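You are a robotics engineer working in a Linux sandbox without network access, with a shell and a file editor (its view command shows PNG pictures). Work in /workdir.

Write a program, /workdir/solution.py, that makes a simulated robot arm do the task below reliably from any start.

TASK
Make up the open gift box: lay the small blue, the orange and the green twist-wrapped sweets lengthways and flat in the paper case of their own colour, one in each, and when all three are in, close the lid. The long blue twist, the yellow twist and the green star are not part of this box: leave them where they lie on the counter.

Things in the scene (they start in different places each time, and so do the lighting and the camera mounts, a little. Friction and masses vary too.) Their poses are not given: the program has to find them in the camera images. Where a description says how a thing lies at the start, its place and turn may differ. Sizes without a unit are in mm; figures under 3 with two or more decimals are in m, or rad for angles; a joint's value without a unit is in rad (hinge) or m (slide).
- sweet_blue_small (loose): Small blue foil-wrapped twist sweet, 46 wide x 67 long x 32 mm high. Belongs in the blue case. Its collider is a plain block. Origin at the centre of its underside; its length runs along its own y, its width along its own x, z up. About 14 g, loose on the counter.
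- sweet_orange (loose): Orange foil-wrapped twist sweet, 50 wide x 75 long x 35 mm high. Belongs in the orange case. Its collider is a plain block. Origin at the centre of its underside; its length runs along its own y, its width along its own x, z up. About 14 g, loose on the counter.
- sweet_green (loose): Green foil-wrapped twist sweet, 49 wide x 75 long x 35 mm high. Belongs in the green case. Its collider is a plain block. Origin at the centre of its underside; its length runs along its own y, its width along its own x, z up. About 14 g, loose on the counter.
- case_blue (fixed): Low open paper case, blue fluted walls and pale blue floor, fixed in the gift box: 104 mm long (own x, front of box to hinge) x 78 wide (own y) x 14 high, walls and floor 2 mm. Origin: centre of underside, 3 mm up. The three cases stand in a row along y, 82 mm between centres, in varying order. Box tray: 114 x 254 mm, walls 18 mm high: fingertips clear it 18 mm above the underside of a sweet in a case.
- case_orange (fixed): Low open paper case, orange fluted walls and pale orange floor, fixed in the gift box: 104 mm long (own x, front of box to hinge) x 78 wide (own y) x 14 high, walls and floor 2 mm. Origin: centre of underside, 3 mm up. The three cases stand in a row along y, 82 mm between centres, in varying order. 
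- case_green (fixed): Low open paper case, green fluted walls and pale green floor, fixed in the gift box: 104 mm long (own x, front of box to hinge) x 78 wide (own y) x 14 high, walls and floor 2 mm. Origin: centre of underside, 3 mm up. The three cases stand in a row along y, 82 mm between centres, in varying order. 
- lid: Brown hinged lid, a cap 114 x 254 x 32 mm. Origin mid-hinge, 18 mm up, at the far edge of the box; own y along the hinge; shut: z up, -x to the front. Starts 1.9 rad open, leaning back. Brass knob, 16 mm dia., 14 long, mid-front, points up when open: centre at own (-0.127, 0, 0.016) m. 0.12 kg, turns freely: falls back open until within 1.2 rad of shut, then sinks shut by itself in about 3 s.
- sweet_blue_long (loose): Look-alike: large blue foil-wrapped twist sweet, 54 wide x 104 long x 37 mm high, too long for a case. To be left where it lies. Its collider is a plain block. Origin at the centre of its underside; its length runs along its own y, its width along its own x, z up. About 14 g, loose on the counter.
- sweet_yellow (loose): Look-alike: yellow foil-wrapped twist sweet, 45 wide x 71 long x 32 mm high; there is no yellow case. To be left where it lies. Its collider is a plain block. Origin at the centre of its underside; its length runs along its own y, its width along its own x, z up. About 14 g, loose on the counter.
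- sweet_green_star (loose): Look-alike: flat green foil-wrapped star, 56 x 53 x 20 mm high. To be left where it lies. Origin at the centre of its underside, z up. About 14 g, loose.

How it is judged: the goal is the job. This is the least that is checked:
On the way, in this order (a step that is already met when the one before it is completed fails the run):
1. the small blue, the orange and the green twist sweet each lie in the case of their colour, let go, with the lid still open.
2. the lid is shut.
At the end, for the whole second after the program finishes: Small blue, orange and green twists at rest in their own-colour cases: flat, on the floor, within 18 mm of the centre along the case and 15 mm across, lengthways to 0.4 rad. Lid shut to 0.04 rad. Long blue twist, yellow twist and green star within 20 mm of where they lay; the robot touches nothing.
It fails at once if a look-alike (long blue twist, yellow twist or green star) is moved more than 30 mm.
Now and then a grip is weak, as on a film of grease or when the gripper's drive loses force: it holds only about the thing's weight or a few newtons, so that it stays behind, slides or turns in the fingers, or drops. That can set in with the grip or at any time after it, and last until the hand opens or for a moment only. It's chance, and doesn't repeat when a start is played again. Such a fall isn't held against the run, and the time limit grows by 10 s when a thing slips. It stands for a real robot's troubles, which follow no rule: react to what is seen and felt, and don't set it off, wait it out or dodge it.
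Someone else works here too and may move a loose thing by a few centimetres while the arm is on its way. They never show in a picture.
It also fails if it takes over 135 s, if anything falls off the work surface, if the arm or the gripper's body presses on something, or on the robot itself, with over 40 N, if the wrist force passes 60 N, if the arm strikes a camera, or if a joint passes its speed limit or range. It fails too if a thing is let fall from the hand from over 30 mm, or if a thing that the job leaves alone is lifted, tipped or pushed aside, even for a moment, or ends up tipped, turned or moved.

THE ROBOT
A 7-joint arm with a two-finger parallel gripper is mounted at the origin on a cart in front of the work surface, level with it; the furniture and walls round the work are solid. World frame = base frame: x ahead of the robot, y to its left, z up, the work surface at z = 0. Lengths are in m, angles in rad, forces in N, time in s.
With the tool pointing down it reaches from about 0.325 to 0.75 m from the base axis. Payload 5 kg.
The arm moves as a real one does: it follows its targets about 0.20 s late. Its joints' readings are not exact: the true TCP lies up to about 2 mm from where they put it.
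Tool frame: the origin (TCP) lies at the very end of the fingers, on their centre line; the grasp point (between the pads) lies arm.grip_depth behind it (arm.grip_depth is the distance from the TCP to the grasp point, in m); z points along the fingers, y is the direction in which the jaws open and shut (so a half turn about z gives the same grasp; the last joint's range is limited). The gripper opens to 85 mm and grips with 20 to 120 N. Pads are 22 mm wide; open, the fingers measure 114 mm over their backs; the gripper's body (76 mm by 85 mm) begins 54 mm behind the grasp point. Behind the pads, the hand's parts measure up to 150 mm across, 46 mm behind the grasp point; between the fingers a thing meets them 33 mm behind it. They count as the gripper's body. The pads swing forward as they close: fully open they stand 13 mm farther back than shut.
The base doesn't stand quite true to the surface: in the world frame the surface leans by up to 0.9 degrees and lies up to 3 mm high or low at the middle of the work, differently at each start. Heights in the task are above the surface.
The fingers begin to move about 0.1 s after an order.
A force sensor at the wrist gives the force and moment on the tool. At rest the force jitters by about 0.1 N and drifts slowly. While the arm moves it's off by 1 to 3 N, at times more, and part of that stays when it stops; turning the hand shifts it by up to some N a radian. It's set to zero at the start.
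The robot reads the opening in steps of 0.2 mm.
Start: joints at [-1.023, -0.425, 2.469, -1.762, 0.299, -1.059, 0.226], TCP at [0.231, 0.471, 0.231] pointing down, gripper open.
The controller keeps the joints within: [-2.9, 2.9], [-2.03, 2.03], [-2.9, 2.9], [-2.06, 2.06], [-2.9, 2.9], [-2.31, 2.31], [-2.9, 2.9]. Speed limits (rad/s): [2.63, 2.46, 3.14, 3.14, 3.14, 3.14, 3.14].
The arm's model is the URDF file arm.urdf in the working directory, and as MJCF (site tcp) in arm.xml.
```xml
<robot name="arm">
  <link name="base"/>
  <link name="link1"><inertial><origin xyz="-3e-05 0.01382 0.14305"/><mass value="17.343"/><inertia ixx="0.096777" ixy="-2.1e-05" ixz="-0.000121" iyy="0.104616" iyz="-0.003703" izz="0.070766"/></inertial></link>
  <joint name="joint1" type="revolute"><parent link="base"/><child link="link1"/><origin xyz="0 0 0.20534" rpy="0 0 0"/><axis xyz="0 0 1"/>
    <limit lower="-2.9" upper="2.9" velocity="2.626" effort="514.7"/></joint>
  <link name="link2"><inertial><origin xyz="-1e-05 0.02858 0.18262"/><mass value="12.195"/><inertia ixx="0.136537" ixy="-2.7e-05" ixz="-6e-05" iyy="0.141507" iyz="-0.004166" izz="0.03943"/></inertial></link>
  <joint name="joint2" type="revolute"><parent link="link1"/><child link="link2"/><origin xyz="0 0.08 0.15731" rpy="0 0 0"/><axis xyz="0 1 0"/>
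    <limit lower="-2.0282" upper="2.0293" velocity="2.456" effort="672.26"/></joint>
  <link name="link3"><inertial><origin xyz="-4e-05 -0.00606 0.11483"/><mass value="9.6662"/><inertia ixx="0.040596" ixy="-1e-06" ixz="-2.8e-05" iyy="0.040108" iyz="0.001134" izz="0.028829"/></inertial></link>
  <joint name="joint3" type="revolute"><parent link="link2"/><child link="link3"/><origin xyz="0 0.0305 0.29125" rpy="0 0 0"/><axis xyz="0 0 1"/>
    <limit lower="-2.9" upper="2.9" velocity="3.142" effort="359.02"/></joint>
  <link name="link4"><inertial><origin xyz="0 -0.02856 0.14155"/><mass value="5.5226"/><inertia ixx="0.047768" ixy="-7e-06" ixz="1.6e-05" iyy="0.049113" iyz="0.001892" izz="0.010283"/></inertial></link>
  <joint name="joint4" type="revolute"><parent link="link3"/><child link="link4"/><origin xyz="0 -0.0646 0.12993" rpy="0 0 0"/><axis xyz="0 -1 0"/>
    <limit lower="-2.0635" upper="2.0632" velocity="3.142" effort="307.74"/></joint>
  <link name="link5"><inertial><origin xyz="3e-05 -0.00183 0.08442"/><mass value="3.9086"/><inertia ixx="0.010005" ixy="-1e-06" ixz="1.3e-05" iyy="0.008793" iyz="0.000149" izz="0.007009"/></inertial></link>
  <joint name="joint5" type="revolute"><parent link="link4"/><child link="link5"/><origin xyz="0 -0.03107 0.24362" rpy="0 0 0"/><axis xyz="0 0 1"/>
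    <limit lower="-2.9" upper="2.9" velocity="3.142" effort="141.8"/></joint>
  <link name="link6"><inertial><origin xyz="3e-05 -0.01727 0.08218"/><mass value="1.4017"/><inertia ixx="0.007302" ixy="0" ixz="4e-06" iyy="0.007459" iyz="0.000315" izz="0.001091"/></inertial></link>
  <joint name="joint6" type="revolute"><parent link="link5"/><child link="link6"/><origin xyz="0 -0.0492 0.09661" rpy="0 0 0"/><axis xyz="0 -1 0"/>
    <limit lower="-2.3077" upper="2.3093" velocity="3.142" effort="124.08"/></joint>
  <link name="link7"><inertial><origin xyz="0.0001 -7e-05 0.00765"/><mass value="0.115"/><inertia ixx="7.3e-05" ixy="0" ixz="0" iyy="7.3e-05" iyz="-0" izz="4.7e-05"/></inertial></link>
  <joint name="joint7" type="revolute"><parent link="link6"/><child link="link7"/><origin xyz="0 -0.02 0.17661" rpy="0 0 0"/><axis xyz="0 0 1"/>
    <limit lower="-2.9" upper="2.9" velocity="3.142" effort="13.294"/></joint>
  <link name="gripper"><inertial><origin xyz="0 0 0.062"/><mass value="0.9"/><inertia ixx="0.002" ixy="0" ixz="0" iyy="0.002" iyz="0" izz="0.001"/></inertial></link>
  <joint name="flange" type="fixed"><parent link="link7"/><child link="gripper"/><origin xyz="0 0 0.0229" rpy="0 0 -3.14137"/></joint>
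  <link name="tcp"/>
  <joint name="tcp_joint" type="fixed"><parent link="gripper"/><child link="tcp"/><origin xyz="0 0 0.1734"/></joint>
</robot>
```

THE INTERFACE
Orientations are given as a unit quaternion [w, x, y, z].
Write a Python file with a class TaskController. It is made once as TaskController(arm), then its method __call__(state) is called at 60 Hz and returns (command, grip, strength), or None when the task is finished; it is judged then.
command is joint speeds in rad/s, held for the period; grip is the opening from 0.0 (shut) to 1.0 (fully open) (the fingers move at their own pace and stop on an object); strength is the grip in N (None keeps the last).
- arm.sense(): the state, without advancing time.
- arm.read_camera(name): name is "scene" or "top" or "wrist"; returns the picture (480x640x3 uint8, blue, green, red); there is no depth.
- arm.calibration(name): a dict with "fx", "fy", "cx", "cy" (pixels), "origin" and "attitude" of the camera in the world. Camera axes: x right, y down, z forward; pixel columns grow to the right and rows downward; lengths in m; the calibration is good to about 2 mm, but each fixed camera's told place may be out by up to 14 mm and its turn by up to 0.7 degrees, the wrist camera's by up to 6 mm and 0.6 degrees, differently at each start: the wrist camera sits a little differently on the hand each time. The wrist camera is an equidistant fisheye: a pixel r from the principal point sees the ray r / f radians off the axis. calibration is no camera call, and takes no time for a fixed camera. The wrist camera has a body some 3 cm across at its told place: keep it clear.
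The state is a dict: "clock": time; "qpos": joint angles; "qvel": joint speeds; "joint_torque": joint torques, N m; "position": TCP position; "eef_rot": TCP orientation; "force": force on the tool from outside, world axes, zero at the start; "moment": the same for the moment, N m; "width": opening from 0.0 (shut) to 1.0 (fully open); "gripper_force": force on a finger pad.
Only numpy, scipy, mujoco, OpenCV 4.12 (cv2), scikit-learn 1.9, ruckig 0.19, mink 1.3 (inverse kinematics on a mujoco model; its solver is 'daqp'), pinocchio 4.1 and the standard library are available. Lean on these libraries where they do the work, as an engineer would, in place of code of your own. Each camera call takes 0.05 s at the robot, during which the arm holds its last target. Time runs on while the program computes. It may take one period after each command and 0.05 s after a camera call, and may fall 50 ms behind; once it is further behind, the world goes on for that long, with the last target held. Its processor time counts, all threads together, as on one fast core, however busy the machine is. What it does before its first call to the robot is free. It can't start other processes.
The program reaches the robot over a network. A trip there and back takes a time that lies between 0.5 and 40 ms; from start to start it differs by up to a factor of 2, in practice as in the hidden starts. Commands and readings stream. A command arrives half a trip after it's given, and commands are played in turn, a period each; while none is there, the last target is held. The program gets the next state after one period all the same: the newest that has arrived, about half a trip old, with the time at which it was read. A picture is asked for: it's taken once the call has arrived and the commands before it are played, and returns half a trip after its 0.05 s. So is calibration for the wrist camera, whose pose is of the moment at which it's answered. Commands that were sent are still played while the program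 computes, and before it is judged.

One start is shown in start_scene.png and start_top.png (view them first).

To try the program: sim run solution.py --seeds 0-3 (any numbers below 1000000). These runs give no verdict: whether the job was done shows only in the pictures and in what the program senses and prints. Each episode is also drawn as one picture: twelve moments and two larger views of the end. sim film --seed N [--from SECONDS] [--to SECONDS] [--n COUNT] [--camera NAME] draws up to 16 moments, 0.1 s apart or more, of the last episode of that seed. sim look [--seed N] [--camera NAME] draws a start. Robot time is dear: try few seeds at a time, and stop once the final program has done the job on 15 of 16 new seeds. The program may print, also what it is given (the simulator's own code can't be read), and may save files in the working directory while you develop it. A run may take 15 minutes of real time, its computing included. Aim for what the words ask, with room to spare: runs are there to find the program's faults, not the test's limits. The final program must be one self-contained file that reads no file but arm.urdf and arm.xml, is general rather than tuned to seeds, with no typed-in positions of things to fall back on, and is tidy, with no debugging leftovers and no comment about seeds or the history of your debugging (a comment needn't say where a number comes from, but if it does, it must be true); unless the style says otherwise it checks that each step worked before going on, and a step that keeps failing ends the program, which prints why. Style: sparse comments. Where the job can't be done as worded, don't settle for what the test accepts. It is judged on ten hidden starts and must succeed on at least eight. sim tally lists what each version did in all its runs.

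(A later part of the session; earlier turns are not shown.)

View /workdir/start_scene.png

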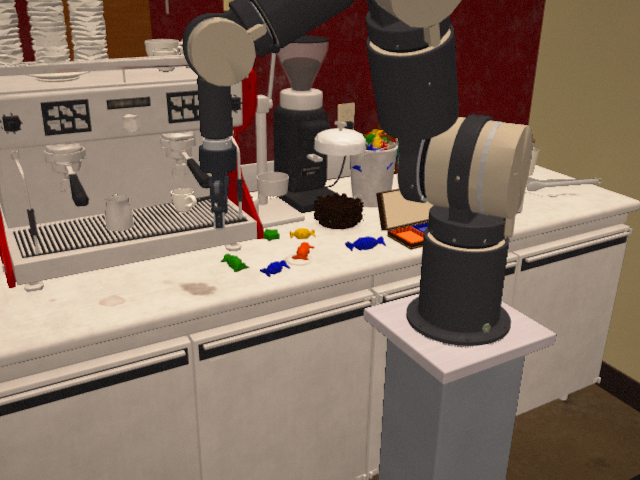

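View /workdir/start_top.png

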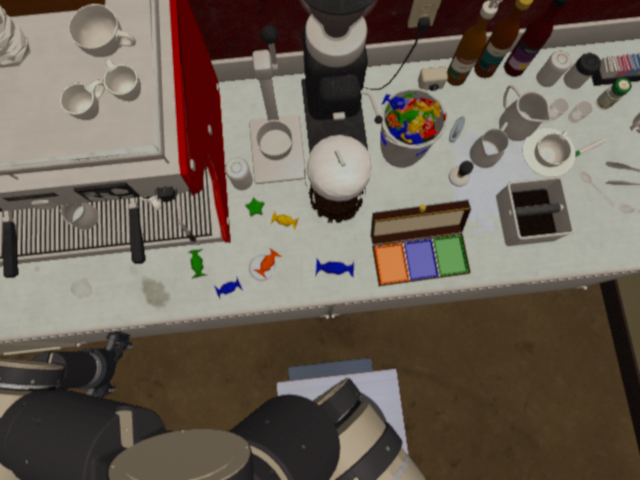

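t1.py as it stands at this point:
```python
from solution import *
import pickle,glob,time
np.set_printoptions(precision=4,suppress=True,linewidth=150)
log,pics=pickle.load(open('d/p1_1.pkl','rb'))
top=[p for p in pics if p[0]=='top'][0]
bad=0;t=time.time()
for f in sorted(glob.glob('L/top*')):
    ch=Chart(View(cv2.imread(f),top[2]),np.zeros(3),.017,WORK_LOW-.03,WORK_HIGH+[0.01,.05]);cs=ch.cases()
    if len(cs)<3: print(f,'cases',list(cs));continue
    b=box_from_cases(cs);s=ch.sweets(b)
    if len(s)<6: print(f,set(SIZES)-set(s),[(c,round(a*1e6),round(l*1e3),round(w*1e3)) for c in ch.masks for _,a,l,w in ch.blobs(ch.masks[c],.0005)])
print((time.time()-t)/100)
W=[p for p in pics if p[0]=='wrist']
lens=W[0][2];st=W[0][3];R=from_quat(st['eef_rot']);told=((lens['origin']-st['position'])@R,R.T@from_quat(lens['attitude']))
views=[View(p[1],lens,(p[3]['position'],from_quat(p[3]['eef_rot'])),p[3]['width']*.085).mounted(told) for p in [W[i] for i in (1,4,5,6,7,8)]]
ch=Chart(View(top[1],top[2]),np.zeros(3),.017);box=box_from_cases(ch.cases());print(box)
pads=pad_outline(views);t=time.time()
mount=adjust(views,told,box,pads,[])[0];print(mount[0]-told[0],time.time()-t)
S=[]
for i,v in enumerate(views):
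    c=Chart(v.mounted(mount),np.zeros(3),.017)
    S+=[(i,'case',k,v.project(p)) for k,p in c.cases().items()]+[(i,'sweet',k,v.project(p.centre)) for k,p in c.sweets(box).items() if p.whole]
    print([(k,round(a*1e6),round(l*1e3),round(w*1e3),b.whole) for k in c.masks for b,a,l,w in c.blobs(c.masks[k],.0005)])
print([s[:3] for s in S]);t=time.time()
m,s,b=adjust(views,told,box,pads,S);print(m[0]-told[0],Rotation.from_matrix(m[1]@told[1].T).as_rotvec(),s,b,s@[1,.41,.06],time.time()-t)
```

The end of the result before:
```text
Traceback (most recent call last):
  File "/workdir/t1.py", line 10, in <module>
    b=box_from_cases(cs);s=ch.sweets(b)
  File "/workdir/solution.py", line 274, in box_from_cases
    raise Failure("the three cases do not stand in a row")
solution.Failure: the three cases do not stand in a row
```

```bash
cd /workdir; sed -i 's/^    b=box_from_cases(cs);s=ch.sweets(b)/    try: b=box_from_cases(cs)\n    except Failure: print(f,cs);continue\n    s=ch.sweets(b)/' t1.py; python t1.py
```

```text
L/top_112.png {'blue': array([ 0.4408, -0.2201,  0.017 ]), 'orange': array([ 0.5476, -0.2393,  0.017 ]), 'green': array([ 0.4124, -0.2965,  0.017 ])}
L/top_130.png cases ['blue', 'green']
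L/top_159.png {'blue': array([ 0.47  , -0.2331,  0.017 ]), 'orange': array([ 0.5744, -0.26  ,  0.017 ]), 'green': array([ 0.4536, -0.3124,  0.017 ])}
L/top_176.png cases ['blue', 'green']
L/top_177.png {'yellow'} [('blue', 8364, 106, 79), ('blue', 3288, 106, 33), ('blue', 1820, 69, 28), ('orange', 9768, 242, 45), ('orange', 9136, 110, 82), ('orange', 2064, 76, 29), ('green', 7940, 105, 76), ('green', 1832, 71, 27), ('green', 1652, 41, 40), ('yellow', 828, 46, 19)]
L/top_190.png cases ['blue', 'green']
0.05129104137420654
Box(origin=array([ 0.5103, -0.3084, -0.    ]), yaw=np.float64(-0.29745911263864777), slots={'orange': -1, 'blue': 0, 'green': 1})
[ 0.0021 -0.0021  0.0018] 0.008019447326660156
[('blue', 3964, 116, 36, True), ('blue', 2004, 72, 30, True), ('orange', 2788, 91, 32, False), ('green', 2604, 77, 36, True), ('green', 2320, 52, 45, True), ('yellow', 1916, 74, 28, True)]
[('blue', 4528, 131, 36, True), ('blue', 2308, 67, 36, True), ('green', 6004, 91, 68, False), ('green', 2536, 79, 34, True), ('green', 2332, 52, 45, True), ('yellow', 2072, 74, 30, True)]
[('blue', 6332, 89, 72, False), ('blue', 4708, 136, 36, True), ('blue', 2524, 66, 39, True), ('orange', 4032, 81, 51, False), ('orange', 668, 115, 8, False), ('green', 8392, 106, 79, False), ('green', 2620, 85, 32, True), ('green', 2368, 52, 46, True), ('yellow', 2216, 78, 30, True)]
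[('blue', 8368, 107, 78, True), ('orange', 8716, 109, 80, True), ('orange', 2468, 76, 35, True), ('green', 8620, 107, 81, True), ('green', 3052, 94, 33, True), ('green', 2812, 60, 46, True), ('yellow', 708, 30, 24, False)]
[('blue', 7968, 106, 75, False), ('orange', 7320, 106, 70, False), ('orange', 2484, 77, 34, True), ('green', 8564, 107, 80, False), ('green', 2956, 62, 47, False), ('green', 2792, 89, 32, False)]
[('blue', 2380, 64, 39, False), ('orange', 2484, 86, 32, True), ('green', 5640, 105, 59, False), ('green', 2584, 81, 34, True), ('yellow', 1932, 80, 27, False)]
[(0, 'sweet', 'long blue'), (0, 'sweet', 'blue'), (0, 'sweet', 'green'), (0, 'sweet', 'star'), (0, 'sweet', 'yellow'), (1, 'sweet', 'blue'), (1, 'sweet', 'green'), (1, 'sweet', 'star'), (1, 'sweet', 'yellow'), (2, 'case', 'green'), (2, 'sweet', 'blue'), (2, 'sweet', 'green'), (2, 'sweet', 'star'), (2, 'sweet', 'yellow'), (3, 'case', 'blue'), (3, 'case', 'orange'), (3, 'case', 'green'), (3, 'sweet', 'orange'), (3, 'sweet', 'green'), (3, 'sweet', 'star'), (4, 'case', 'green'), (4, 'sweet', 'orange'), (5, 'sweet', 'orange'), (5, 'sweet', 'green')]
[ 0.0014 -0.0039  0.0012] [-0.0083  0.0076 -0.0089] [ 0.0066 -0.0055  0.0101] Box(origin=array([ 0.5058, -0.3072,  0.0007]), yaw=np.float64(-0.2897519724010874), slots={'orange': -1, 'blue': 0, 'green': 1}) 0.00494562194934733 0.09503722190856934
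```

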